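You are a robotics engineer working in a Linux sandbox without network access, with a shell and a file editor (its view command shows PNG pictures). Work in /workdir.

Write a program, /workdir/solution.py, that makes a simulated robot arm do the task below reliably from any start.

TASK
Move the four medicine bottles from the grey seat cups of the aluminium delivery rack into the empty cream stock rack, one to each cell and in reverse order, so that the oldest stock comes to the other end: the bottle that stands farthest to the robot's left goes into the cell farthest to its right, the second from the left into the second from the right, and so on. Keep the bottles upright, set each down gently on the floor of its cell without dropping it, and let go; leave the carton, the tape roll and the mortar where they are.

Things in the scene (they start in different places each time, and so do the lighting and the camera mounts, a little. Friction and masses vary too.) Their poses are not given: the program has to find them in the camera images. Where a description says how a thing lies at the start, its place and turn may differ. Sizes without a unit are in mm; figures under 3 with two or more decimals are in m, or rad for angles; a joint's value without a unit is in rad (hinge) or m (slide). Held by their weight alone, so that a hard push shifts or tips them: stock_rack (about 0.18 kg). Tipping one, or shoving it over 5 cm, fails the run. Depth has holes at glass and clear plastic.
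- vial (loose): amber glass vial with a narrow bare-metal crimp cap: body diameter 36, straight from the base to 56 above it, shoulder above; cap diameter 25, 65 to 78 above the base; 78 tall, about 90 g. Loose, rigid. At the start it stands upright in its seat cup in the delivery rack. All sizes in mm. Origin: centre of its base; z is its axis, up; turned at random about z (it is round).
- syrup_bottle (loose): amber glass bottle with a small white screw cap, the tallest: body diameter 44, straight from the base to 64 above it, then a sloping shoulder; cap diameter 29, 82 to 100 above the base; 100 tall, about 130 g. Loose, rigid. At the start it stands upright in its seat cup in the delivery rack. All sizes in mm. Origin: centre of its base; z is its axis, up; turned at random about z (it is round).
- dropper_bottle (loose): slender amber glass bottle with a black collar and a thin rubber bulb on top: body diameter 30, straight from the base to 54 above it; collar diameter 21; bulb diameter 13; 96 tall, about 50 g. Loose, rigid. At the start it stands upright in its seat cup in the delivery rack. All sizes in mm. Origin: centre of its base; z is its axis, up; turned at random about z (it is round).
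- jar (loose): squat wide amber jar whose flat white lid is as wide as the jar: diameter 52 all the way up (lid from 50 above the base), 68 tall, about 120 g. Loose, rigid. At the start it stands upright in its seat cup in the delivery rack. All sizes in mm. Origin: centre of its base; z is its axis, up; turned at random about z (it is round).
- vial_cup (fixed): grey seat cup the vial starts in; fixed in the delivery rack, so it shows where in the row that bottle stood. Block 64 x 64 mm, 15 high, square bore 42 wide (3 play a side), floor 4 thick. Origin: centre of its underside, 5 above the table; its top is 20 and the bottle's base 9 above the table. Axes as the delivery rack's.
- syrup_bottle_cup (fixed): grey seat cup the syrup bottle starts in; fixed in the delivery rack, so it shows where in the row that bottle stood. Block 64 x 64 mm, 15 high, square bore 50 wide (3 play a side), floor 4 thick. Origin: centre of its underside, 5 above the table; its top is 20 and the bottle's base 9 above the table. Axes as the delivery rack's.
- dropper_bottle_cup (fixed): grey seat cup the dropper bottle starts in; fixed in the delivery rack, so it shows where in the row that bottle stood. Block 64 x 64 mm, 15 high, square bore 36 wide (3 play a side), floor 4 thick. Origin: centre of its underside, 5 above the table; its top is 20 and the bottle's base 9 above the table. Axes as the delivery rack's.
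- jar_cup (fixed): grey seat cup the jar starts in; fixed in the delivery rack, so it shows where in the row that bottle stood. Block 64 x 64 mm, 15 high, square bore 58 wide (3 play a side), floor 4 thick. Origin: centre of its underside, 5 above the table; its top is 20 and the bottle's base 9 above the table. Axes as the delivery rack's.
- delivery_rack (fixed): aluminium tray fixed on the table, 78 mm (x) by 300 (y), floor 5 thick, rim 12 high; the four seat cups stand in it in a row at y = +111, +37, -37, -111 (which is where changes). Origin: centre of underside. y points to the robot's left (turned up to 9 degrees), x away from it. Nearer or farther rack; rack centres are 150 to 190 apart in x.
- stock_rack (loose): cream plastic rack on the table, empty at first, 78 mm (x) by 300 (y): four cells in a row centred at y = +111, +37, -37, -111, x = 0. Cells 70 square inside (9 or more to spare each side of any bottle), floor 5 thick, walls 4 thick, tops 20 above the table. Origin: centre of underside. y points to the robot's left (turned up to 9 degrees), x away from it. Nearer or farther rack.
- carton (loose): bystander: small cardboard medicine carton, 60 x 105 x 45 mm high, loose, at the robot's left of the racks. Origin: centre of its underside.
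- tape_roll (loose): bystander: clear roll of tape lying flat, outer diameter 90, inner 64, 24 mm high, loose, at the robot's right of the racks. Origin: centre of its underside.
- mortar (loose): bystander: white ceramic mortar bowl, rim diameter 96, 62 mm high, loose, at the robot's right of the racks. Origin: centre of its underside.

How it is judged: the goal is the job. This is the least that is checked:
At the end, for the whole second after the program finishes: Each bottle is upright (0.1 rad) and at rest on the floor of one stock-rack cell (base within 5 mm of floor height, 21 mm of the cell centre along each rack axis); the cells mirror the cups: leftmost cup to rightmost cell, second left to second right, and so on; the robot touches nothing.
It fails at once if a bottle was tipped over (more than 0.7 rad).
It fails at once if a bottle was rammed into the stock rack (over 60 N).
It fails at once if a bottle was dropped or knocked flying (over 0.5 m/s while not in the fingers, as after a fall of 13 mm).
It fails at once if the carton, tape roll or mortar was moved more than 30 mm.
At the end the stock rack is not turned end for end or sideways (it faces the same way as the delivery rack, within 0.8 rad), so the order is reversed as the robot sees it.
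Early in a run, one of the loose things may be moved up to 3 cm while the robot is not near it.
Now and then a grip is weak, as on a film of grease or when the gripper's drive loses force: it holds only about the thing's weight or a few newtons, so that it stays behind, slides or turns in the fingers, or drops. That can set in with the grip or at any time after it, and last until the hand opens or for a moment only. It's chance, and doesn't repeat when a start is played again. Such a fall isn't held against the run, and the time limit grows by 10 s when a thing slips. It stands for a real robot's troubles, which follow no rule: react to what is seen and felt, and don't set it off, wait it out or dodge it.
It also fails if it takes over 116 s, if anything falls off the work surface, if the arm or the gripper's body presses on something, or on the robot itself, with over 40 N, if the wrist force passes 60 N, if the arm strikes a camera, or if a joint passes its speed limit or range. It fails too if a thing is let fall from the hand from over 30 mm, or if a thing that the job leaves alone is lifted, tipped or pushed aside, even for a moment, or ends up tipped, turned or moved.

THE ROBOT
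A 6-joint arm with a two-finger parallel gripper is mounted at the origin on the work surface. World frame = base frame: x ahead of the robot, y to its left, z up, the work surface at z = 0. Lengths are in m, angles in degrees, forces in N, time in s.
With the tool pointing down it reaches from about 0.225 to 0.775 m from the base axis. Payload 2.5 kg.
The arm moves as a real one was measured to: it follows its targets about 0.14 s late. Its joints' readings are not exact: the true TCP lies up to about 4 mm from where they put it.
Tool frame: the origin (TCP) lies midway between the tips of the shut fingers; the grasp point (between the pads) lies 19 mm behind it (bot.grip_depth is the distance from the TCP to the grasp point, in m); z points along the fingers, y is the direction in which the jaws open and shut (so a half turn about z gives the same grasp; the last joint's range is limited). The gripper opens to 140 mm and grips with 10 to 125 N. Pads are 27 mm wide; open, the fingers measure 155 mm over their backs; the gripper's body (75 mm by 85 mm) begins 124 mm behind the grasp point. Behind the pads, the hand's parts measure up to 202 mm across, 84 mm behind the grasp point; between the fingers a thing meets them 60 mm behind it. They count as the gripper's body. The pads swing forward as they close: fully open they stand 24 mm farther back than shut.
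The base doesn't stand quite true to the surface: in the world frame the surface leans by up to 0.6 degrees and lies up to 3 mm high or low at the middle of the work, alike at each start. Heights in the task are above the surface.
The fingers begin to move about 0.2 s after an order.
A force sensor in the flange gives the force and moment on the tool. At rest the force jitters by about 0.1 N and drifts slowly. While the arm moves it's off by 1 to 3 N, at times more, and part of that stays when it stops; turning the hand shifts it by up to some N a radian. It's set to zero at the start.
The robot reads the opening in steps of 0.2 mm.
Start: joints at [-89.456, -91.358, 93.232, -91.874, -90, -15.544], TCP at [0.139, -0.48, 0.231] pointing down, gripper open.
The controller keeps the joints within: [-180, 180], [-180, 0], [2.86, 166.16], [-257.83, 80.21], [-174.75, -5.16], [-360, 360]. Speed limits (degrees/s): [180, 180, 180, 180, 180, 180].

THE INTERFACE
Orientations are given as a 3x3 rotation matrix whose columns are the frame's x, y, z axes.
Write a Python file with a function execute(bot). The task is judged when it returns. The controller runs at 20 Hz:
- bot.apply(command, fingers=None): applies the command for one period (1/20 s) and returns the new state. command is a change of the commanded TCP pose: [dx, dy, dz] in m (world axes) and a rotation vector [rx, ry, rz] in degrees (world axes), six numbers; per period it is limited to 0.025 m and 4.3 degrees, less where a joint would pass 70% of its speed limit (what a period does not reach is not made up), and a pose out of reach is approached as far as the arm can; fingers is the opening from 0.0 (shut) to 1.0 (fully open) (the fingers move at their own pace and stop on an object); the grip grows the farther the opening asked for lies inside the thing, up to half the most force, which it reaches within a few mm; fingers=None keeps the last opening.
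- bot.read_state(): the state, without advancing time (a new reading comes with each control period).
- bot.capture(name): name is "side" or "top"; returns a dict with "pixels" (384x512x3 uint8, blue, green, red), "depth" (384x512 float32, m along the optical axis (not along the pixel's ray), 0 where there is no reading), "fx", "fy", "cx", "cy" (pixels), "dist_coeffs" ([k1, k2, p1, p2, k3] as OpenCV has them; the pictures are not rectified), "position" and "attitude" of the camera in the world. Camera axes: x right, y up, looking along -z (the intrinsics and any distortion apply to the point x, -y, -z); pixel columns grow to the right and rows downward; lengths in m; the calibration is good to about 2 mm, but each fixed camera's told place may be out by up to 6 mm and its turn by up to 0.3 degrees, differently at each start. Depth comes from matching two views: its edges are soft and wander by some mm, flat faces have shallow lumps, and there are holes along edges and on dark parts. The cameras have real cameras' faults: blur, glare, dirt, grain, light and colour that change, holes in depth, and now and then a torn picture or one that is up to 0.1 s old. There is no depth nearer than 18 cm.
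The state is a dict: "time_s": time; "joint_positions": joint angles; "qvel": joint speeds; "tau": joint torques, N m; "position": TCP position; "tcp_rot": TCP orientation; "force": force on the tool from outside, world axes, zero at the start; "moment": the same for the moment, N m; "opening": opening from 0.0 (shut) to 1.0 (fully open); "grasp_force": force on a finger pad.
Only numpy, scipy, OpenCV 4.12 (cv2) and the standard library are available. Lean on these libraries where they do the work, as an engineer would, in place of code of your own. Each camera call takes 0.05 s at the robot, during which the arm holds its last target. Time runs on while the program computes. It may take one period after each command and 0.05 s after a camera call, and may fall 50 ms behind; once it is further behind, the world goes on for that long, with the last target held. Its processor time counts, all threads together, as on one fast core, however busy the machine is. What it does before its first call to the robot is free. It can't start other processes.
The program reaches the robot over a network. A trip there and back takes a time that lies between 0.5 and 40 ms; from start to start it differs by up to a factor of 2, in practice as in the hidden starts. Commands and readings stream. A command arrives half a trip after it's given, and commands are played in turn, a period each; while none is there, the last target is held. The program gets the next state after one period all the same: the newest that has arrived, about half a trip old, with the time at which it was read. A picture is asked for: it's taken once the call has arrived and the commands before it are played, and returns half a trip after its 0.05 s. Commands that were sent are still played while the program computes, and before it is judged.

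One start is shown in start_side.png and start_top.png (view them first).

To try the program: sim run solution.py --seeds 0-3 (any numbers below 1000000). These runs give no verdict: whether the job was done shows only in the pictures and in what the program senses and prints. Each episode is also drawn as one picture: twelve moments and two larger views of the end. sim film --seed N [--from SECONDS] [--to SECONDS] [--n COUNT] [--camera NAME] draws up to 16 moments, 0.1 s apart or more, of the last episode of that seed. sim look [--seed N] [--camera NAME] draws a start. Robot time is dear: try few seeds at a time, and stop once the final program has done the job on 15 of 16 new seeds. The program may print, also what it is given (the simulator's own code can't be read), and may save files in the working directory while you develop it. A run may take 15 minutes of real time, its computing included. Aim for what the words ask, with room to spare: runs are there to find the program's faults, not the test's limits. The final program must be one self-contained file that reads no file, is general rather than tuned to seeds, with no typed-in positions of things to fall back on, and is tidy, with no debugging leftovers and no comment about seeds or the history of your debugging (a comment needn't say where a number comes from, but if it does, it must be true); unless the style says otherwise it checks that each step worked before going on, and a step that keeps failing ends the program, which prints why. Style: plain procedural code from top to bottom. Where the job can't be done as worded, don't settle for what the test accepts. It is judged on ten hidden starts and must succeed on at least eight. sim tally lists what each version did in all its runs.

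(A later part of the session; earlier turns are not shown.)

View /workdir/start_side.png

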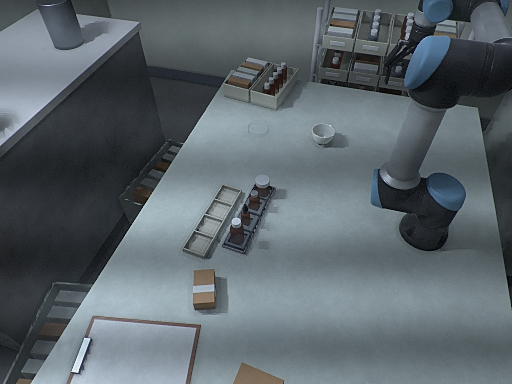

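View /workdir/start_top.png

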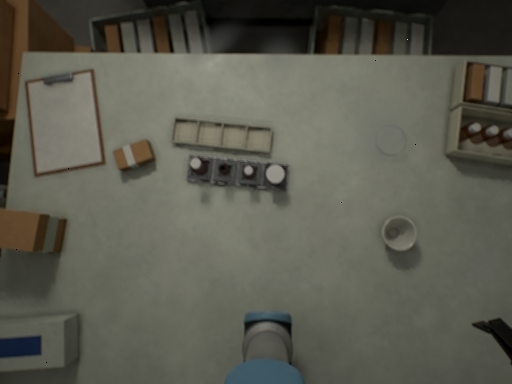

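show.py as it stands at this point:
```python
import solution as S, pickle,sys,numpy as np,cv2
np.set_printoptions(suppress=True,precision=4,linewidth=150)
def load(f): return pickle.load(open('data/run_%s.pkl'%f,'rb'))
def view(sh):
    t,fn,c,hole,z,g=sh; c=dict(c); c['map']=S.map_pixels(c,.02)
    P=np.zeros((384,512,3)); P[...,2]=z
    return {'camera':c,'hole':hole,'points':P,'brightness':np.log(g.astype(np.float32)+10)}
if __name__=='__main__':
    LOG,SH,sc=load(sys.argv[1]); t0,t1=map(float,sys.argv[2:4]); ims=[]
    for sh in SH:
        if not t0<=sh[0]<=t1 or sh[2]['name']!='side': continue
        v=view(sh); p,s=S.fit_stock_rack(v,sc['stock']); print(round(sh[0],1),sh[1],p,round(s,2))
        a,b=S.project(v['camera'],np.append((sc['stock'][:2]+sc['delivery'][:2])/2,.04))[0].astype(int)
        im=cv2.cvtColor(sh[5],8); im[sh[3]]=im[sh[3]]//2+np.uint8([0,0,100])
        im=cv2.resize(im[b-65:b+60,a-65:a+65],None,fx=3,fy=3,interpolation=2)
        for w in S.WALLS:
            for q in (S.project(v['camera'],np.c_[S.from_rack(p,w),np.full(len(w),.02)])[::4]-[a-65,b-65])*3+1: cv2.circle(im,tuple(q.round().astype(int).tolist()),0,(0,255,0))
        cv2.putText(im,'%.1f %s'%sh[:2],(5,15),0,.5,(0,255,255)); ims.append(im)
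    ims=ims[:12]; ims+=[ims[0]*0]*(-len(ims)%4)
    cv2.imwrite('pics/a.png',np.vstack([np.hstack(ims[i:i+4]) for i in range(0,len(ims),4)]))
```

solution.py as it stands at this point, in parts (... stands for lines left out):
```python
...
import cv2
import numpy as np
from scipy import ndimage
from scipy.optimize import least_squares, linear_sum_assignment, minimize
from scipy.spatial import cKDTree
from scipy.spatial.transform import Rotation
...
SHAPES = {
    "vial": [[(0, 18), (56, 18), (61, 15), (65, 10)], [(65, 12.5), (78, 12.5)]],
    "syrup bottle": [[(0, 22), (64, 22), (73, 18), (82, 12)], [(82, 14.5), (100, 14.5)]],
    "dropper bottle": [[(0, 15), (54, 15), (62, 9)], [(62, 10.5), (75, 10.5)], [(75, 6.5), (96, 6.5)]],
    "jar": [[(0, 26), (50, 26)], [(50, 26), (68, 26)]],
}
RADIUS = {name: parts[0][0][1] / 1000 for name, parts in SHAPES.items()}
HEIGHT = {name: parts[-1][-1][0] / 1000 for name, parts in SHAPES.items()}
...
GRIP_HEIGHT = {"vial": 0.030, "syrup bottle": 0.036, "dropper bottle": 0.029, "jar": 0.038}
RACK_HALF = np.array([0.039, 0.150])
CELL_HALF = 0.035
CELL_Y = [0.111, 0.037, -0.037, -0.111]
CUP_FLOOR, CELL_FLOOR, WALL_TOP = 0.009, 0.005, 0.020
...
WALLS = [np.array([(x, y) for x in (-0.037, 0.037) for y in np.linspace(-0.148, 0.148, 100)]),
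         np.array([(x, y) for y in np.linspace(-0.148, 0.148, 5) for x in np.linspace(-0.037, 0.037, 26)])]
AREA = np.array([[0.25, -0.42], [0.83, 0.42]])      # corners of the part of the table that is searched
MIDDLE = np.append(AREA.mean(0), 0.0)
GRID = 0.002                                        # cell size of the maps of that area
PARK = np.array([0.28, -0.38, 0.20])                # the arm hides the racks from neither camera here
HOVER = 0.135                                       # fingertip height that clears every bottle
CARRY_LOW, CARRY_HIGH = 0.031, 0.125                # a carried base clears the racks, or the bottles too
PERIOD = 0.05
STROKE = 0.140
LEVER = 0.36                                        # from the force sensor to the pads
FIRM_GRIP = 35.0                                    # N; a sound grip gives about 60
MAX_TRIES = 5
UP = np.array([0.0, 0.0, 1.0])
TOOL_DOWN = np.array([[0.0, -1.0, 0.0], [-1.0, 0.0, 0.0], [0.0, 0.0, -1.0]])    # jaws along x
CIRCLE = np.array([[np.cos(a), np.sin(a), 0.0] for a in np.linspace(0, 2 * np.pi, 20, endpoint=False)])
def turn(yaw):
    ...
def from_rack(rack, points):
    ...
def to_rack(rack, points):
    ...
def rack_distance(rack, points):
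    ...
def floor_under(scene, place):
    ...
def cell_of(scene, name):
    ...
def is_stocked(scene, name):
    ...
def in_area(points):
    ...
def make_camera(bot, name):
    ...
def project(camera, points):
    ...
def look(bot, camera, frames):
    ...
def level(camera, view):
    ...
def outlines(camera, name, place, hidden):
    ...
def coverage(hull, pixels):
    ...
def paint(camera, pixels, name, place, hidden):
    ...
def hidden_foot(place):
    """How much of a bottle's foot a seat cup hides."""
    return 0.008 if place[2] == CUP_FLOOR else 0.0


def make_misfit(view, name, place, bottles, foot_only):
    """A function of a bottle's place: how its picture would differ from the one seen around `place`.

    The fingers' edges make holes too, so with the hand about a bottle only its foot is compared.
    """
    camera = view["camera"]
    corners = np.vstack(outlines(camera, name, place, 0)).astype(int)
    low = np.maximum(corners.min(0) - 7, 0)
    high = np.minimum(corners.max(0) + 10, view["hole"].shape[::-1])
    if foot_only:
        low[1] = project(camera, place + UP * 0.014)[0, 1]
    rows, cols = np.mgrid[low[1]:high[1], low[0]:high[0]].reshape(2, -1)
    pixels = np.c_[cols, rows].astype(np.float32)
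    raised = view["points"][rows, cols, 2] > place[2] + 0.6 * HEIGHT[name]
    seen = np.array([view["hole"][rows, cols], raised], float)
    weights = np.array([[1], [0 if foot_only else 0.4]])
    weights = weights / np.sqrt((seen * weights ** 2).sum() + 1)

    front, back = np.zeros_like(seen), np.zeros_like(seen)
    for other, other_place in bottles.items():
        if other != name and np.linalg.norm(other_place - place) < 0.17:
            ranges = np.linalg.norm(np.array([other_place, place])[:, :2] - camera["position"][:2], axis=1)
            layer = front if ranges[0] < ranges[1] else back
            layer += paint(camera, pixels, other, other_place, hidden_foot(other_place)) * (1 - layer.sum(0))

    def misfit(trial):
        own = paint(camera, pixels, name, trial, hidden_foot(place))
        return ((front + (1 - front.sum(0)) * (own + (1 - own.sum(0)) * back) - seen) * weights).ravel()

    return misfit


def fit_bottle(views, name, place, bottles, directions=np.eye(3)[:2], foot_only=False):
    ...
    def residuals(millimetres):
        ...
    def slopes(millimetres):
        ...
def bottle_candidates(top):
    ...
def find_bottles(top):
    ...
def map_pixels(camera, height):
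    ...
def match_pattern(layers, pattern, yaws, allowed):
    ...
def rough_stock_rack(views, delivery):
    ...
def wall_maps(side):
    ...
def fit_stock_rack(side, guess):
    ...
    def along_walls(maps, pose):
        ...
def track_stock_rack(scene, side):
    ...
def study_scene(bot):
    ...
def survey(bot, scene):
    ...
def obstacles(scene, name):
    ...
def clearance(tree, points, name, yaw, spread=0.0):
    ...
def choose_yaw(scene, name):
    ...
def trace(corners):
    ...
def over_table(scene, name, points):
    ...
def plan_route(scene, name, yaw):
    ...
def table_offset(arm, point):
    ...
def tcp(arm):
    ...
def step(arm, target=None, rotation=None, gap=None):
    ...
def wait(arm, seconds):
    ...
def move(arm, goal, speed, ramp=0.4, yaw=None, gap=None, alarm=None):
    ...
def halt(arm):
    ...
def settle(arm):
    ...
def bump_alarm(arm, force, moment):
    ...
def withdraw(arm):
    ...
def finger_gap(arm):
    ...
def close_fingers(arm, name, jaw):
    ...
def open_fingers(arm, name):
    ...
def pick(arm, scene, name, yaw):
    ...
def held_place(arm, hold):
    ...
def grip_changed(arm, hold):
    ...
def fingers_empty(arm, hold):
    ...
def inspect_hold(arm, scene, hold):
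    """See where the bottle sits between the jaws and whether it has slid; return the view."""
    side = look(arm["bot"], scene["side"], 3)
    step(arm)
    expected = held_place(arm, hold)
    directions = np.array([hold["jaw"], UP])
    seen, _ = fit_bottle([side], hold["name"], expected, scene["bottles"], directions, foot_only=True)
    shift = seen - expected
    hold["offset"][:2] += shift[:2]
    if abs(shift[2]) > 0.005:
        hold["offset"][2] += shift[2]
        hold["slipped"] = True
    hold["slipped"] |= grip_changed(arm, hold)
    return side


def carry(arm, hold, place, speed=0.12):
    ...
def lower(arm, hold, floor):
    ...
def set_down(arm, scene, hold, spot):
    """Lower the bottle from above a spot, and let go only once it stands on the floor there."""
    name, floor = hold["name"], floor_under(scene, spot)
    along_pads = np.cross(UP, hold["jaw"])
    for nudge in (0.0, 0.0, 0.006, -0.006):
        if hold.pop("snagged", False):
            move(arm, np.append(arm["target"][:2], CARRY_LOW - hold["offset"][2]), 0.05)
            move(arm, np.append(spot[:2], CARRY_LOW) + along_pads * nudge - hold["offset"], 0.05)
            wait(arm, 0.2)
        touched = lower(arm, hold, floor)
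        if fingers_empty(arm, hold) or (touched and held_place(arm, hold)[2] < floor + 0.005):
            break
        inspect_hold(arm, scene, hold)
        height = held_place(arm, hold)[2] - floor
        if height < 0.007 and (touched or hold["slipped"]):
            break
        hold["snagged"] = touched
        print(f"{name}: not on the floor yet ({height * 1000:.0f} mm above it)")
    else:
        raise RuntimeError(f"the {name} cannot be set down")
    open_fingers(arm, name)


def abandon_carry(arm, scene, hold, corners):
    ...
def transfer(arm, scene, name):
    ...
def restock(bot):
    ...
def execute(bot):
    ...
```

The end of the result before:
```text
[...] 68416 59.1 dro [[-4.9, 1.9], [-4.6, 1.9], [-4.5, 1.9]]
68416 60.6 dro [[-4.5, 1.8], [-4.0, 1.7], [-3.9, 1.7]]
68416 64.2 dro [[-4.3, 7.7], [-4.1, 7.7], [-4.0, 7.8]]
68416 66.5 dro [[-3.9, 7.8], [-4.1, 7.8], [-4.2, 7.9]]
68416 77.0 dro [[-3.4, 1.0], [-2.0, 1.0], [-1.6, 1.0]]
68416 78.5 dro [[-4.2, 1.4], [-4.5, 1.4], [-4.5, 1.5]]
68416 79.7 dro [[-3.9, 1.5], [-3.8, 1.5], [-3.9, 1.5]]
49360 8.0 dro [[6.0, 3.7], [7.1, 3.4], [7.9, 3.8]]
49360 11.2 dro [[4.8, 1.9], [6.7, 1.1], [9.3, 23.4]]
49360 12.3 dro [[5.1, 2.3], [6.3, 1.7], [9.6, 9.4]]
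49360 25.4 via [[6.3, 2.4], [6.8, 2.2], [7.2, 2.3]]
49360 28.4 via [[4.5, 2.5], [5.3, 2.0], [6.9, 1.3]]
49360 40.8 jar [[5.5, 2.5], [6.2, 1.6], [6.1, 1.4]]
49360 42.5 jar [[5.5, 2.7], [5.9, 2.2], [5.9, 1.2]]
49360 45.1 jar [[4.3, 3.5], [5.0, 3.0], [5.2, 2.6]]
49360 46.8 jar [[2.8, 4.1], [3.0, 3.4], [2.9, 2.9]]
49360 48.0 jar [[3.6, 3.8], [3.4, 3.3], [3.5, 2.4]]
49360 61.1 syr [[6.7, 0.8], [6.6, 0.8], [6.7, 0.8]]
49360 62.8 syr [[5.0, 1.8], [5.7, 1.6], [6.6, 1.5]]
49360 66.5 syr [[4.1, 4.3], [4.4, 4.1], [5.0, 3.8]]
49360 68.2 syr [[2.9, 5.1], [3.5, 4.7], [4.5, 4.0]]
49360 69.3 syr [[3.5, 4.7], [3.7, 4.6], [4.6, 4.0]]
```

```bash
cd /workdir; python3 - <<'E'
from show import *
ims=[]
for f,ts in(('68416',(42.1,45.1,59.1,60.6,64.2,78.5)),('49360',(11.2,12.3,46.8,62.8,66.5,68.2))):
    LOG,SH,sc=load(f); t=np.array([l[1] for l in LOG]); jaw=S.turn(sc['delivery'][2])[:,0]
    for sh in SH:
        if round(sh[0],1) not in ts: continue
        l=LOG[np.searchsorted(t,sh[0])]; n=min(S.RADIUS,key=lambda n:abs(2000*S.RADIUS[n]-3-l[6])); e=l[3]-S.UP*S.GRIP_HEIGHT[n]-sc['aim']; v=view(sh)
        a,b=S.project(v['camera'],e)[0].astype(int)
        im=cv2.cvtColor(sh[5],8); im[sh[3]]=im[sh[3]]+np.uint8([0,0,60])
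        im=cv2.resize(im[b-32:b+16,a-13:a+13],None,fx=10,fy=10,interpolation=0)
        for h in S.outlines(v['camera'],n,e,0): cv2.polylines(im,[((h-[a-13,b-32])*10+5).astype(np.int32)],True,(0,255,0))
        ims.append(im)
cv2.imwrite('pics/a.png',np.vstack([np.hstack(ims[:6]),np.hstack(ims[6:])]))
E
```

View /workdir/pics/a.png

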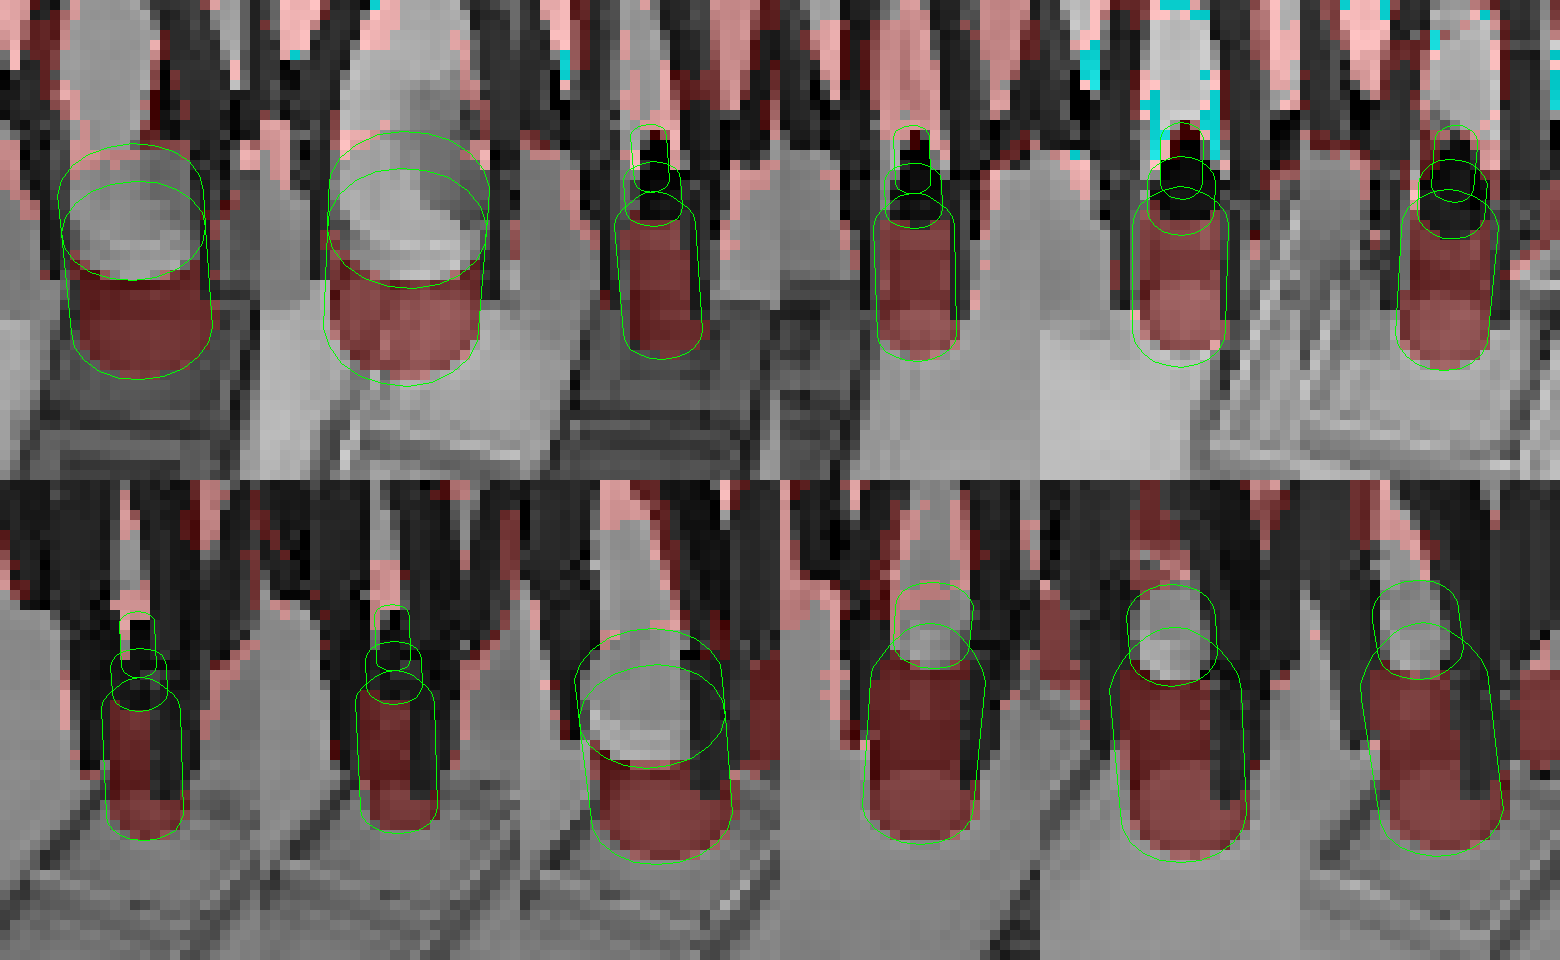

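```bash
cd /workdir; python3 - <<'E'
s=open('solution.py').read()
s=s.replace('''    """How much of a bottle's foot a seat cup hides."""
    return 0.008 if place[2] == CUP_FLOOR else 0.0''','''    """How much of a bottle's foot makes no hole: what a seat cup hides, or else just its edge."""
    return 0.008 if place[2] == CUP_FLOOR else 0.002''')
s=s.replace("place + UP * 0.014","place + UP * 0.009")
s=s.replace("    if abs(shift[2]) > 0.005:\n","    if not -0.005 < shift[2] < 0.011:       # it can only slide down; it seems higher if it has turned\n")
s=s.replace('''        if fingers_empty(arm, hold) or (touched and held_place(arm, hold)[2] < floor + 0.005):
            break
        inspect_hold(arm, scene, hold)
        height = held_place(arm, hold)[2] - floor
        if height < 0.007 and (touched or hold["slipped"]):''','''        if fingers_empty(arm, hold) or (touched and held_place(arm, hold)[2] < floor + 0.005):
            break
        inspect_hold(arm, scene, hold)
        height = held_place(arm, hold)[2] - floor
        if height < 0.008 and (touched or hold["slipped"]):''')
open('solution.py','w').write(s)
E
cat solution.py hooks.py > dev.py; sim run dev.py --seeds 3-8
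```

```text
seed 3: ran (74.28 s, 3.96 s of it while the program computed)
  peaks (forces smoothed over 0.04 s; joint_speed as a share of its limit): {'wrist_N': 5.78, 'joint_speed': 0.37}
  printed:
    0.0-18.7 vial aim [0.8 0. ] rack(2mm,0.77) p[-1.   1.5  0. ] i[-0.8 -0.   0.7] rack(22mm,0.67) i[-0.8 -0.   1.7] rack(0mm,0.58) i[0.1 0.  1.4] i[-0.1 -0.   1.6] touch=True h=-1.5 F=5
    20.7-35.1 jar aim [1.5 0. ] p[-2.1  2.9  0. ] i[-0.7 -0.   1.9] i[-0.1 -0.   1.5] i[0. 0. 1.] touch=True h=-0.8 F=6
    37.2-51.0 syrup bottle aim [2.2 0. ] p[-1.6  2.8  0. ] i[-0.7 -0.   1.8] i[0.7 0.  1.5] i[0.1 0.  1.3] touch=True h=-0.1 F=5
    53.2-69.4 dropper bottle aim [1.4 0. ] p[-0.1  0.7  0. ] i[0.8 0.  0.9] i[-0.6 -0.   2.2] i[0.6 0.  0.8] rack(1mm,0.58) i[1.  0.  0.1] rack(0mm,0.45) touch=True h=0.5 F=5
    Done: all four bottles stand in their cells, in reverse order.
    end [('dro', [-0.0, -0.7]), ('syr', [-0.2, -0.1]), ('jar', [0.4, 0.2]), ('via', [0.1, 1.6])] [ 501.   -6. -103.] [688.   4.  16.]
    data/run_68791.pkl
seed 4: ran (74.33 s, 5.76 s of it while the program computed)
  peaks (forces smoothed over 0.04 s; joint_speed as a share of its limit): {'wrist_N': 7.63, 'joint_speed': 0.44}
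  printed:
    0.0-19.2 jar aim [ 5.1 -0.6] rack(24mm,0.72) p[-2.2  3.5  0. ] i[-5.1  0.6  0.7] rack(20mm,0.68) i[ 1.4 -0.2 -1.1] rack(1mm,0.56) i[ 0.2 -0.  -1.6] rack(2mm,0.50) i[ 0.5 -0.1 -1.8] rack(0mm,0.59) touch=True h=1.0 F=5
    21.4-35.4 dropper bottle aim [ 3.5 -0.4] p[-0.2  1.4  0. ] i[ 1.6 -0.2 -1.4] rack(1mm,0.60) i[-1.8  0.2 -0.7] rack(0mm,0.53) i[ 1.7 -0.2 -1.6] rack(0mm,0.52) touch=True h=0.9 F=4
    37.8-50.6 syrup bottle aim [ 4.1 -0.5] p[-1.2  1.7  0. ] i[-0.6  0.1  0.3] rack(1mm,0.59) i[-1.   0.1  0.3] rack(1mm,0.58) touch=True h=0.8 F=3
    53.1-69.3 vial aim [ 3.8 -0.5] p[-0.2  0.6  0. ] i[ 0.3 -0.   0.8] rack(1mm,0.61) i[-1.3  0.2  0.2] rack(1mm,0.53) i[-0.7  0.1  1.9] rack(0mm,0.57) i[-0.2  0.   2.2] touch=True h=0.7 F=3
    Done: all four bottles stand in their cells, in reverse order.
    end [('syr', [-0.5, -1.7]), ('via', [0.1, -3.0]), ('dro', [0.2, -0.4]), ('jar', [-2.0, 1.1])] [722. -56. -99.] [ 545.  -47. -125.]
    data/run_54463.pkl
seed 5: ran (87.86 s, 5.11 s of it while the program computed)
  peaks (forces smoothed over 0.04 s; joint_speed as a share of its limit): {'wrist_N': 9.13, 'joint_speed': 0.42}
  printed:
    0.0-18.4 dropper bottle aim [ 3.3 -0.2] rack(6mm,0.69) p[-0.6  1.9  0. ] i[-3.3  0.2  1.6] i[ 0.5 -0.   2. ] i[ 2.1 -0.1 -0.4] rack(0mm,0.64) i[-0.5  0.  -0.6] rack(0mm,0.64) touch=True h=-0.2 F=7
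    20.5-33.1 jar aim [ 3.8 -0.2] p[-1.2  2.1  0. ] i[-0.5  0.   1.7] rack(0mm,0.64) i[ 0.5 -0.   0.7] rack(0mm,0.65) touch=True h=-0.3 F=7
    35.3-50.4 syrup bottle aim [ 4.4 -0.3] p[-0.2  1.8  0. ] i[-0.6  0.   1.9] i[ 0.6 -0.   4.9] i[-0.   0.   5.5] touch=True h=-0.3 F=6
    vial: slipped or bumped, setting it down
    52.8-65.9 vial aim [ 3.3 -0.2] p[-0.5  0.6  0. ] i[ 1.  -0.1  1.2] i[-0.7  0.   3. ] touch=True h=-0.7 F=3
    68.0-82.9 vial aim [ 4.5 -0.3] p[-0.8  0.4  0. ] i[-1.1  0.1  1.1] i[-0.6  0.   6.8] i[ 0.6 -0.   7.3] touch=True h=-0.3 F=5
    Done: all four bottles stand in their cells, in reverse order.
    end [('via', [2.1, -2.4]), ('syr', [0.6, -1.1]), ('jar', [1.0, 2.3]), ('dro', [-1.5, 3.6])] [ 468.   82. -136.] [581.  18. -61.]
    data/run_58134.pkl
seed 6: ran (76.08 s, 5.55 s of it while the program computed)
  peaks (forces smoothed over 0.04 s; joint_speed as a share of its limit): {'wrist_N': 11.81, 'joint_speed': 0.43}
  printed:
    0.0-19.0 vial aim [ 0.8 -0. ] rack(5mm,0.74) p[0.2 1.5 0. ] i[-0.8  0.   0.1] rack(24mm,0.67) i[-0.6  0.   0.4] rack(2mm,0.59) i[-0.9  0.  -0.1] rack(3mm,0.61) i[-0.2  0.   0.8] touch=True h=-0.4 F=4
    21.3-35.1 syrup bottle aim [ 2.7 -0.1] p[-0.6  2.6  0. ] i[-1.9  0.1  1.7] i[-0.7  0.   1.4] i[-0.2  0.   0.6] touch=True h=-0.1 F=4
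    37.5-51.3 jar aim [ 3.  -0.1] p[-1.1  2.5  0. ] i[-0.2  0.   1.2] rack(0mm,0.65) i[-0.1  0.   1.4] i[-0.6  0.   1.5] touch=True h=0.3 F=4
    53.9-70.0 dropper bottle aim [ 2.8 -0.1] p[-2.   0.5  0. ] i[ 0.1 -0.   0.9] i[ 0.1 -0.   1. ] i[-1.4  0.   3.3] rack(1mm,0.61) i[ 0.  -0.   4.1] rack(1mm,0.60) touch=True h=0.7 F=5
    Done: all four bottles stand in their cells, in reverse order.
    end [('jar', [-0.1, 0.3]), ('syr', [1.4, 0.7]), ('dro', [1.1, -0.1]), ('via', [-0.6, 1.0])] [713.   7. -54.] [554.  10. -29.]
    data/run_55363.pkl
seed 7: ran (71.78 s, 3.71 s of it while the program computed)
  peaks (forces smoothed over 0.04 s; joint_speed as a share of its limit): {'wrist_N': 5.36, 'joint_speed': 0.39}
  printed:
    0.0-19.1 syrup bottle aim [ 2.3 -0.2] rack(41mm,0.81) p[-2.   3.4  0. ] i[-2.3  0.2  0.5] rack(16mm,0.74) i[ 0.  -0.   0.7] i[ 1.6 -0.1 -1.2] i[-0.2  0.  -0.2] touch=True h=-0.4 F=5
    20.9-35.3 jar aim [ 2.6 -0.2] p[-1.6  2.5  0. ] i[-0.2  0.   1.9] i[ 0.4 -0.   1.7] i[ 1.2 -0.1  1.7] touch=True h=-0.2 F=4
    37.2-50.5 vial aim [ 2.4 -0.2] p[-0.4  1.4  0. ] i[ 0.1 -0.   0.3] i[ 0.7 -0.1  1.9] touch=True h=0.0 F=5
    52.5-67.2 dropper bottle aim [ 2.2 -0.2] p[-0.5  2.1  0. ] i[ 0.2 -0.   1.5] i[-0.4  0.   2.8] rack(0mm,0.61) i[-0.3  0.   3. ] touch=True h=0.2 F=5
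    Done: all four bottles stand in their cells, in reverse order.
    end [('jar', [1.0, -0.3]), ('syr', [0.3, 1.5]), ('via', [0.8, -0.4]), ('dro', [0.5, -1.5])] [449. -64. 101.] [691. -21. -80.]
    data/run_69144.pkl
seed 8: ran (82.44 s, 4.44 s of it while the program computed)
  peaks (forces smoothed over 0.04 s; joint_speed as a share of its limit): {'wrist_N': 9.6, 'joint_speed': 0.42}
  printed:
    0.0-19.9 vial aim [3.6 0.3] rack(2mm,0.74) p[-0.4  2.7  0. ] i[-3.6 -0.3  1.9] rack(16mm,0.82) i[-0.  -0.   1.3] rack(0mm,0.49) i[-0.1 -0.   0. ] rack(1mm,0.64) i[-0.3 -0.  -0.2] touch=True h=0.2 F=4
    22.2-36.9 syrup bottle aim [4.4 0.4] rack(0mm,0.64) p[-0.4  2.9  0. ] i[-0.8 -0.1  1.3] i[-0.2 -0.   1.3] i[0.5 0.  1. ] touch=True h=0.4 F=5
    dropper bottle: poor grip (1 N, 30 mm)
    39.2-46.4 dropper bottle aim [4.4 0.4] p[-0.2  2.   0. ]
    48.7-61.1 dropper bottle aim [3.5 0.3] p[-0.2  2.   0. ] i[0.9 0.1 0.9] i[-0.6 -0.1  1. ] touch=True h=0.7 F=4
    63.6-77.4 jar aim [3.8 0.3] rack(0mm,0.65) p[-0.5  2.3  0. ] i[-0.3 -0.   2.2] rack(0mm,0.63) i[-1.5 -0.1  3.5] rack(2mm,0.49) i[-0.7 -0.1  4.2] rack(2mm,0.65) touch=True h=1.1 F=4
    Done: all four bottles stand in their cells, in reverse order.
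    end [('jar', [1.9, -6.0]), ('syr', [0.7, -0.6]), ('dro', [-0.8, -2.0]), ('via', [0.9, -0.7])] [704. -27. -41.] [540.  62.  90.]
    data/run_53973.pkl
seed 3 drawn, picture: /workdir/pics/film_16_3.png
seed 4 drawn, picture: /workdir/pics/film_16_4.png
seed 5 drawn, picture: /workdir/pics/film_16_5.png
seed 6 drawn, picture: /workdir/pics/film_16_6.png
seed 7 drawn, picture: /workdir/pics/film_16_7.png
seed 8 drawn, picture: /workdir/pics/film_16_8.png
6 run
```

```bash
cd /workdir; python3 - <<'E'
from show import *
for f,t0,t1 in(('58134',60.5,65.9),('53973',44,46.4)):
    LOG,SH,sc=load(f)
    for l in LOG:
        if t0<l[1]<t1: print(l[0],round(l[1],2),(l[3]*1e3).round(1),l[4].round(1),l[5].round(2),round(l[6],1),round(l[7],1))
import glob
for f in glob.glob('data/run*'):
    LOG,SH,sc=pickle.load(open(f,'rb')); mx={}; prev=None
    for l in LOG:
        if prev is None or l[0]!=prev[0]: r=prev or l
        if l[0]=='carry': mx[l[0]]=np.maximum(mx.get(l[0],0),[np.linalg.norm(l[4]-r[4]),np.linalg.norm(l[5]-r[5])])
        prev=l
    print(f,mx)
E
python3 show.py 58134 55 85 >/dev/null
```

View /workdir/pics/a.png

```text
carry 60.52 [573.  -14.7  61. ] [ 0.5  0.  -1.3] [-0.01 -0.04 -0.01] 34.8 13.8
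carry 60.58 [573.  -14.9  61. ] [ 0.3  0.2 -0.8] [ 0.01 -0.03  0.01] 34.8 13.8
carry 60.62 [573.  -15.1  61. ] [ 0.4 -0.  -1.3] [-0.   -0.03 -0.01] 34.8 13.8
carry 60.67 [573.  -15.1  60.9] [ 0.8  0.  -1.1] [ 0.01 -0.03 -0.  ] 34.8 13.8
inspect_hold 60.88 [573.  -15.2  61. ] [ 0.5  0.1 -1.3] [ 0.   -0.03 -0.  ] 34.8 13.8
abandon_carry 61.01 [573.  -15.2  61. ] [ 0.2 -0.  -1.5] [ 0.02 -0.03 -0.01] 34.8 13.8
abandon_carry 61.06 [573.  -15.2  61. ] [ 0.2 -0.  -1.2] [ 0.02 -0.03 -0.01] 34.8 13.8
abandon_carry 61.11 [573.  -15.3  61. ] [-0.1  0.2 -1.1] [ 0.03 -0.03 -0.01] 34.8 13.8
abandon_carry 61.16 [573.  -15.8  61. ] [ 0.8  0.6 -0.8] [ 0.07 -0.06 -0.01] 34.8 13.8
abandon_carry 61.21 [573.1 -16.8  61. ] [ 0.5  0.8 -0.4] [ 0.09 -0.06 -0.01] 34.8 13.8
abandon_carry 61.26 [573.2 -18.4  61. ] [ 1.1  0.3 -0.2] [ 0.08 -0.06 -0.02] 34.8 13.8
abandon_carry 61.31 [573.4 -20.8  61. ] [ 1.   0.4 -1.3] [ 0.09 -0.06 -0.  ] 34.8 13.8
abandon_carry 61.36 [573.6 -23.7  61. ] [ 0.5  0.3 -0.4] [ 0.08 -0.04  0.  ] 34.8 13.8
abandon_carry 61.41 [573.8 -27.2  61. ] [ 0.7  0.5 -0.9] [ 0.04 -0.05 -0.  ] 34.8 13.8
abandon_carry 61.46 [574.  -30.9  60.9] [ 0.1  0.7 -1. ] [ 0.03 -0.03 -0.01] 34.8 13.8
abandon_carry 61.51 [574.3 -34.8  60.9] [ 0.7  0.5 -1.2] [ 0.04 -0.08 -0.  ] 34.8 13.8
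abandon_carry 61.56 [574.6 -38.7  60.9] [ 0.9  0.4 -0.6] [ 0.03 -0.07 -0.  ] 34.8 13.8
abandon_carry 61.61 [574.8 -42.6  60.9] [0.1 0.1 0.1] [ 0.03 -0.06 -0.01] 34.8 13.8
abandon_carry 61.66 [575.1 -46.6  60.9] [ 0.8  0.5 -0.8] [ 0.03 -0.07 -0.02] 34.8 13.8
abandon_carry 61.71 [575.3 -50.6  60.9] [-0.   0.2 -1. ] [ 0.   -0.03 -0.01] 34.8 13.8
abandon_carry 61.76 [575.6 -54.6  60.9] [ 0.   0.2 -0.6] [ 0.03 -0.04 -0.01] 34.8 13.8
abandon_carry 61.81 [575.9 -58.6  60.9] [ 0.5  0.1 -0.7] [ 0.01 -0.04 -0.01] 34.8 13.8
abandon_carry 61.86 [576.1 -62.5  60.9] [ 0.8 -0.2 -0.3] [ 0.01 -0.08 -0.02] 34.8 13.8
abandon_carry 61.91 [576.4 -66.5  60.9] [ 1.1  0.2 -1.1] [ 0.04 -0.05 -0.  ] 34.8 13.8
abandon_carry 61.96 [576.7 -70.5  60.9] [ 0.8  0.  -0.9] [ 0.01 -0.04 -0.01] 34.8 13.8
abandon_carry 62.01 [576.9 -74.4  60.9] [ 0.6 -0.1 -0.6] [-0.   -0.05 -0.01] 34.8 13.8
abandon_carry 62.06 [577.2 -78.3  60.9] [ 0.2 -0.2 -0.8] [-0.   -0.03 -0.  ] 34.8 13.8
abandon_carry 62.11 [577.4 -81.8  60.9] [ 1.3 -0.2 -1.5] [-0.02 -0.07 -0.01] 34.8 13.8
abandon_carry 62.16 [577.6 -84.8  60.9] [ 0.3 -0.2 -1.1] [-0.05 -0.05 -0.01] 34.8 13.8
abandon_carry 62.21 [577.7 -87.2  60.9] [-0.   0.5 -1. ] [-0.01 -0.07  0.02] 34.8 13.8
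abandon_carry 62.26 [577.8 -88.8  60.9] [ 0.9  0.1 -0.8] [-0.02 -0.07 -0.  ] 34.8 13.8
abandon_carry 62.31 [577.9 -89.8  60.8] [ 0.6  0.1 -0.8] [ 0.01 -0.05  0.01] 34.8 13.8
abandon_carry 62.36 [577.9 -90.3  60.8] [ 0.8  0.3 -0.7] [ 0.02 -0.05 -0.  ] 34.8 13.8
abandon_carry 62.41 [577.9 -90.6  60.9] [ 0.6  0.2 -0.7] [ 0.03 -0.06  0.02] 34.8 13.8
abandon_carry 62.46 [577.9 -90.7  60.9] [ 0.4 -0.  -0.4] [ 0.02 -0.05  0.  ] 34.8 13.8
lower 62.51 [578.  -90.8  60.8] [ 0.5  0.7 -0.2] [ 0.03 -0.05  0.  ] 34.8 13.8
lower 62.56 [578.  -90.8  60.5] [ 0.3  0.3 -0. ] [ 0.05 -0.06  0.  ] 34.8 13.8
lower 62.61 [578.  -90.8  59.8] [-0.2  0.4  0.1] [ 0.04 -0.05  0.  ] 34.8 13.8
lower 62.66 [578.  -90.8  58.8] [ 0.5 -0.4 -1. ] [-0.01 -0.03 -0.01] 34.8 13.8
lower 62.71 [578.  -90.8  57.8] [ 1.  -0.5 -0.3] [ 0.02 -0.09 -0.02] 34.8 13.8
lower 62.76 [577.9 -90.8  57. ] [ 1.4  0.2 -0.5] [ 0.01 -0.1  -0.04] 34.8 13.8
lower 62.81 [577.9 -90.8  56.3] [ 1.1 -0.2 -0.5] [ 0.01 -0.1  -0.02] 34.8 13.8
lower 62.86 [577.9 -90.8  55.7] [ 1.3 -0.1 -0.1] [ 0.01 -0.1  -0.04] 34.8 13.8
lower 62.91 [577.9 -90.8  55.1] [ 0.9 -1.  -0.3] [-0.02 -0.08 -0.04] 34.8 13.8
lower 62.96 [578.  -90.8  54.6] [ 1.  -0.2 -0.4] [ 0.01 -0.08 -0.02] 34.8 13.8
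lower 63.01 [578.  -90.8  54.1] [ 1.3 -0.5 -0.4] [-0.   -0.08 -0.04] 34.8 13.8
lower 63.06 [578.  -90.8  53.6] [ 0.5 -0.5  0. ] [ 0.01 -0.09 -0.03] 34.8 13.8
lower 63.11 [578.  -90.8  53.1] [ 1.  -0.6 -0.1] [-0.01 -0.1  -0.03] 34.8 13.8
lower 63.16 [578.  -90.8  52.6] [ 0.9 -0.4 -0.1] [-0.   -0.08 -0.02] 34.8 13.8
lower 63.21 [578.  -90.8  52.1] [ 0.7 -0.4 -0.4] [-0.01 -0.08 -0.03] 34.8 13.8
lower 63.26 [578.  -90.8  51.6] [ 0.7 -0.2 -0.7] [-0.01 -0.06 -0.02] 34.8 13.8
lower 63.31 [578.  -90.8  51.1] [ 0.6  0.2 -0.3] [ 0.02 -0.06 -0.02] 34.8 13.8
lower 63.36 [578.  -90.8  50.6] [ 0.7 -0.2 -0.2] [ 0.03 -0.08 -0.02] 34.8 13.8
lower 63.41 [578.  -90.8  50.1] [ 0.5 -0.2  0.3] [ 0.02 -0.07 -0.02] 34.8 13.8
lower 63.46 [578.  -90.8  49.6] [ 0.6 -0.2 -0.2] [ 0.03 -0.09 -0.02] 34.8 13.8
lower 63.51 [578.  -90.8  49.1] [ 0.2  0.2 -0.1] [ 0.01 -0.08 -0.01] 34.8 13.8
lower 63.56 [578.  -90.8  48.6] [ 0.8 -0.1  0.1] [ 0.02 -0.07 -0.01] 34.8 13.8
lower 63.61 [578.  -90.8  48.1] [ 1.2 -0.5 -0.2] [ 0.   -0.09 -0.03] 34.8 13.8
lower 63.66 [578.  -90.8  47.6] [ 0.5 -0.1 -0.4] [-0.01 -0.08 -0.02] 34.8 13.8
lower 63.71 [578.  -90.8  47.1] [ 0.8 -0.5 -0.4] [-0.02 -0.07 -0.04] 34.8 13.8
lower 63.76 [578.  -90.8  46.5] [ 0.8 -0.7 -0.2] [-0.01 -0.07 -0.03] 34.8 13.8
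lower 63.81 [578.  -90.8  45.8] [ 0.6 -0.2 -0.2] [ 0.   -0.06 -0.03] 34.8 13.8
lower 63.86 [578.  -90.8  45. ] [ 0.3  0.3 -0.7] [ 0.01 -0.04 -0.02] 34.8 13.8
lower 63.91 [577.9 -90.8  44.3] [ 0.6  0.4 -0.6] [ 0.02 -0.08 -0.01] 34.8 13.8
lower 63.96 [577.9 -90.8  43.8] [ 0.7  0.2 -0.7] [ 0.02 -0.09 -0.02] 34.8 13.8
lower 64.01 [577.9 -90.8  43.3] [ 0.9  0.1 -0.6] [ 0.03 -0.07 -0.02] 34.8 13.8
lower 64.06 [577.9 -90.8  42.9] [ 0.4  0.1 -0.6] [ 0.02 -0.07 -0.01] 34.8 13.8
lower 64.11 [577.9 -90.8  42.6] [ 0.6  0.  -0.3] [ 0.01 -0.06 -0.02] 34.8 13.8
lower 64.16 [577.9 -90.8  42.3] [ 0.3 -0.6 -0.9] [ 0.01 -0.05 -0.02] 34.8 13.8
lower 64.21 [578.  -90.8  42.1] [ 0.4 -0.4 -0.5] [ 0.01 -0.06 -0.01] 34.8 13.8
lower 64.26 [578.  -90.8  41.9] [ 0.4 -0.2 -0.5] [ 0.01 -0.06 -0.02] 34.8 13.8
lower 64.31 [577.9 -90.8  41.7] [ 0.6 -0.2 -0.4] [ 0.02 -0.05 -0.02] 34.8 13.8
lower 64.36 [578.  -90.8  41.5] [ 0.3 -0.3 -0.3] [ 0.02 -0.07 -0.01] 34.8 13.8
lower 64.41 [578.  -90.8  41.3] [ 0.7 -0.1 -0.8] [ 0.01 -0.05 -0.01] 34.8 13.8
lower 64.46 [578.  -90.8  41.1] [ 0.4  0.1 -0.1] [ 0.02 -0.05 -0.02] 34.8 13.8
lower 64.51 [578.  -90.8  40.9] [ 0.7  0.  -0.1] [ 0.02 -0.07 -0.01] 34.8 13.8
lower 64.56 [578.  -90.8  40.7] [ 0.4 -0.2  0. ] [ 0.03 -0.07 -0.01] 34.8 13.8
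lower 64.61 [578.  -90.8  40.5] [0.3 0.1 0. ] [ 0.03 -0.07 -0.01] 34.8 13.8
lower 64.66 [578.  -90.8  40.3] [ 0.5 -0.   0.4] [ 0.05 -0.07 -0.01] 34.8 13.8
lower 64.71 [578.  -90.8  40.1] [0.5 0.3 0. ] [ 0.03 -0.07 -0.01] 34.8 13.8
lower 64.76 [578.  -90.8  39.9] [0.1 0.3 0.4] [ 0.03 -0.08 -0.01] 34.8 13.8
lower 64.81 [578.  -90.8  39.7] [ 0.8 -0.3 -0.2] [ 0.03 -0.09 -0.01] 34.8 13.8
lower 64.86 [578.  -90.8  39.5] [ 0.9 -0.1  0.2] [ 0.04 -0.09 -0.01] 34.8 13.8
lower 64.91 [578.  -90.8  39.3] [1.  0.3 0.1] [ 0.04 -0.1  -0.01] 34.8 13.8
lower 64.96 [578.  -90.8  39.1] [0.6 0.6 2. ] [ 0.06  0.04 -0.01] 34.8 13.6
lower 65.01 [578.1 -90.9  39. ] [0.3 0.3 2.1] [ 0.04  0.02 -0.01] 34.8 13.7
lower 65.06 [578.1 -90.9  38.9] [0.4 0.2 2.8] [ 0.04  0.   -0.01] 34.8 13.8
lower 65.11 [578.1 -90.9  38.7] [0.6 0.3 2.1] [ 0.03 -0.04 -0.01] 34.8 13.8
lower 65.16 [578.1 -90.9  38.7] [1.3 0.2 0.7] [ 0.02 -0.18 -0.02] 34.8 13.7
lower 65.21 [578.  -90.8  38.7] [1.1 0.  0.3] [ 0.03 -0.12 -0.02] 34.8 13.6
open_fingers 65.26 [578.  -90.8  38.8] [ 1.3  0.3 -0.1] [ 0.04 -0.12 -0.02] 34.8 13.6
open_fingers 65.31 [578.  -90.8  38.8] [1.1 0.3 0.2] [ 0.04 -0.12 -0.02] 34.8 13.6
open_fingers 65.36 [578.  -90.8  38.9] [1.2 0.1 0.1] [ 0.04 -0.12 -0.02] 34.8 13.6
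open_fingers 65.41 [578.  -90.8  38.9] [1.3 0.  0.2] [ 0.03 -0.12 -0.03] 34.8 13.6
open_fingers 65.46 [578.  -90.8  38.9] [ 1.5 -0.1  0.7] [ 0.03 -0.11 -0.03] 33.5 39.6
open_fingers 65.51 [578.  -90.8  38.9] [1.6 0.3 0.5] [ 0.03 -0.04 -0.03] 35.7 0.2
open_fingers 65.56 [578.  -90.8  38.9] [1.2 0.1 0.7] [ 0.04 -0.12 -0.02] 39.3 0.0
open_fingers 65.61 [578.  -90.8  39. ] [ 1.2 -0.   1.2] [ 0.03 -0.11 -0.01] 43.0 0.0
open_fingers 65.66 [578.  -90.8  39. ] [1.  0.1 0.8] [ 0.03 -0.1  -0.03] 46.8 0.0
open_fingers 65.71 [578.  -90.8  39. ] [ 1.2 -0.   1.1] [ 0.03 -0.1  -0.02] 50.7 0.0
open_fingers 65.76 [578.  -90.8  39. ] [1.3 0.  0.8] [ 0.03 -0.11 -0.03] 54.4 0.0
open_fingers 65.81 [578.  -90.8  39. ] [0.8 0.4 0.8] [ 0.03 -0.11 -0.02] 58.2 0.0
open_fingers 65.86 [578.  -90.8  39. ] [0.9 0.4 0.5] [ 0.03 -0.1  -0.01] 61.9 0.0
close_fingers 44.03 [545.1  26.   38. ] [-0.3  0.9  0.5] [ 0.01 -0.02  0.02] 50.1 0.0
close_fingers 44.08 [545.1  26.   38. ] [-0.2  0.9  0.4] [ 0.01 -0.03  0.01] 48.1 0.0
close_fingers 44.13 [545.1  25.9  38. ] [-0.8  0.8  0.3] [ 0.02 -0.01  0.01] 46.2 0.0
close_fingers 44.18 [545.1  26.   38. ] [-0.5  0.8  0.1] [ 0.01 -0.01  0.02] 44.1 0.0
close_fingers 44.23 [545.1  26.   38. ] [-0.3  0.8  0.2] [ 0.01 -0.01  0.02] 42.1 0.0
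close_fingers 44.28 [545.1  26.   38. ] [-0.7  0.8  0.4] [ 0.   -0.01  0.01] 40.2 0.0
close_fingers 44.33 [545.1  25.9  38. ] [-0.3  0.8  0.6] [ 0.02 -0.02  0.02] 38.1 0.0
close_fingers 44.38 [545.1  26.   38. ] [-0.2  0.9  0.3] [ 0.01 -0.02  0.02] 36.1 0.0
close_fingers 44.43 [545.1  25.9  38. ] [-0.4  0.8  0.4] [ 0.02 -0.01  0.02] 34.0 0.0
close_fingers 44.48 [545.1  25.9  38. ] [-0.5  1.   0.4] [ 0.01 -0.02  0.02] 32.2 0.0
close_fingers 44.53 [545.1  26.   38. ] [-0.6  0.7  0.3] [ 0.01 -0.    0.02] 30.1 0.0
close_fingers 44.58 [545.2  25.9  38.1] [-0.5  0.7  1.9] [0.02 0.09 0.01] 28.6 17.2
close_fingers 44.63 [545.3  25.9  38.2] [-1.   0.9  3.4] [0.04 0.23 0.02] 27.5 38.6
close_fingers 44.68 [545.4  25.9  38.4] [-0.9  1.   5.4] [0.07 0.33 0.02] 26.4 60.8
close_fingers 44.73 [545.4  25.9  38.4] [-0.3  1.2  4.4] [ 0.05 -0.06  0.  ] 26.4 61.1
close_fingers 44.78 [545.3  25.8  38.3] [-0.1  0.9  0.4] [0.01 0.01 0.01] 27.9 31.2
close_fingers 44.83 [544.8  25.9  38.1] [-0.8  1.1  0.6] [0.02 0.   0.01] 29.4 5.5
close_fingers 44.88 [544.7  25.9  38. ] [-0.4  1.4  0.1] [ 0.02 -0.03  0.01] 29.5 1.2
close_fingers 44.93 [544.7  25.9  38. ] [-0.4  0.5  0.7] [ 0.02 -0.04  0.01] 29.5 0.9
close_fingers 44.98 [544.7  25.9  38. ] [-0.5  0.9  0.5] [ 0.01 -0.04  0.03] 29.5 0.9
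close_fingers 45.03 [544.7  25.9  38. ] [-0.6  0.9  0.3] [ 0.02 -0.04  0.02] 29.5 0.9
close_fingers 45.08 [544.6  25.9  38. ] [-0.8  0.8  0.6] [ 0.02 -0.05  0.02] 29.5 0.9
close_fingers 45.13 [544.7  25.9  38. ] [-0.2  0.9  0.2] [ 0.01 -0.06  0.01] 29.5 0.9
close_fingers 45.18 [544.6  25.9  38. ] [-0.5  0.5  0.4] [ 0.   -0.05  0.02] 29.5 0.9
close_fingers 45.23 [544.6  25.9  38. ] [-0.5  0.9  0.5] [ 0.01 -0.05  0.02] 29.5 0.9
close_fingers 45.28 [544.6  25.9  38. ] [-0.7  0.6  0.6] [ 0.01 -0.05  0.01] 29.5 0.9
close_fingers 45.33 [544.7  25.9  38. ] [-0.3  0.7  0.3] [ 0.02 -0.05  0.02] 29.5 0.9
close_fingers 45.38 [544.6  25.9  38. ] [-0.5  0.9  0.5] [ 0.01 -0.05  0.01] 29.5 0.9
close_fingers 45.43 [544.6  25.9  38. ] [-0.2  0.8  0.7] [ 0.02 -0.05  0.02] 29.5 0.9
close_fingers 45.48 [544.7  25.9  38. ] [-0.2  0.7  0.6] [ 0.02 -0.05  0.01] 29.5 0.9
close_fingers 45.53 [544.6  25.9  38. ] [-0.7  0.6  0.4] [ 0.01 -0.06  0.02] 29.5 0.9
close_fingers 45.58 [544.6  25.9  38. ] [-0.3  0.7  0.1] [ 0.02 -0.05  0.02] 29.5 0.9
close_fingers 45.63 [544.6  25.9  38. ] [-0.6  1.2  0.3] [ 0.01 -0.05  0.02] 29.5 0.9
close_fingers 45.68 [544.6  25.9  38. ] [-0.5  0.9  0.5] [ 0.01 -0.06  0.02] 29.5 0.9
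close_fingers 45.73 [544.6  25.9  38. ] [-0.5  0.7  0.4] [ 0.01 -0.06  0.01] 29.5 0.9
open_fingers 45.78 [544.7  25.9  38. ] [-0.5  0.9  0.5] [ 0.01 -0.05  0.02] 29.5 0.9
open_fingers 45.83 [544.6  25.9  38. ] [-0.6  0.8  0.7] [ 0.01 -0.05  0.01] 29.5 0.9
open_fingers 45.88 [544.6  25.9  38. ] [-0.8  0.5  0.5] [ 0.02 -0.06  0.02] 29.5 0.9
open_fingers 45.93 [544.6  25.9  38. ] [-0.5  1.1  0.2] [ 0.01 -0.05  0.02] 29.5 0.9
open_fingers 45.98 [544.8  25.9  38.2] [-1.5  1.   4.3] [0.03 0.21 0.02] 27.5 37.8
open_fingers 46.03 [544.7  25.9  38.1] [-0.4  0.5 -0.4] [ 0.   -0.    0.01] 29.5 0.9
open_fingers 46.08 [544.6  25.9  38. ] [-0.3  1.   0.5] [ 0.02 -0.01  0.02] 33.3 0.0
open_fingers 46.13 [544.6  25.9  38. ] [-0.6  0.9  0.5] [ 0.02 -0.02  0.02] 37.0 0.0
open_fingers 46.18 [544.6  25.9  38. ] [-0.3  0.8  0.4] [ 0.01 -0.02  0.02] 40.8 0.0
open_fingers 46.23 [544.6  25.9  38. ] [-0.3  0.9 -0.1] [ 0.01 -0.01  0.02] 44.5 0.0
open_fingers 46.28 [544.6  25.9  38. ] [-0.4  1.   0.1] [ 0.   -0.02  0.02] 48.2 0.0
open_fingers 46.33 [544.6  25.9  38. ] [-0.6  1.1  0. ] [ 0.01 -0.02  0.01] 52.0 0.0
open_fingers 46.38 [544.6  25.9  38. ] [-0.4  1.   0.5] [ 0.01 -0.02  0.02] 55.7 0.0
data/run_55363.pkl {'carry': array([2.3421, 0.1243])}
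data/run_69144.pkl {'carry': array([2.6344, 0.1242])}
data/run_53973.pkl {'carry': array([2.1372, 0.104 ])}
data/run_54463.pkl {'carry': array([2.278 , 0.1193])}
data/run_58134.pkl {'carry': array([3.0924, 0.4692])}
data/run_49360.pkl {'carry': array([2.2315, 0.1124])}
data/run_68791.pkl {'carry': array([2.1752, 0.1089])}
data/run_68416.pkl {'carry': array([2.0369, 0.1002])}
```

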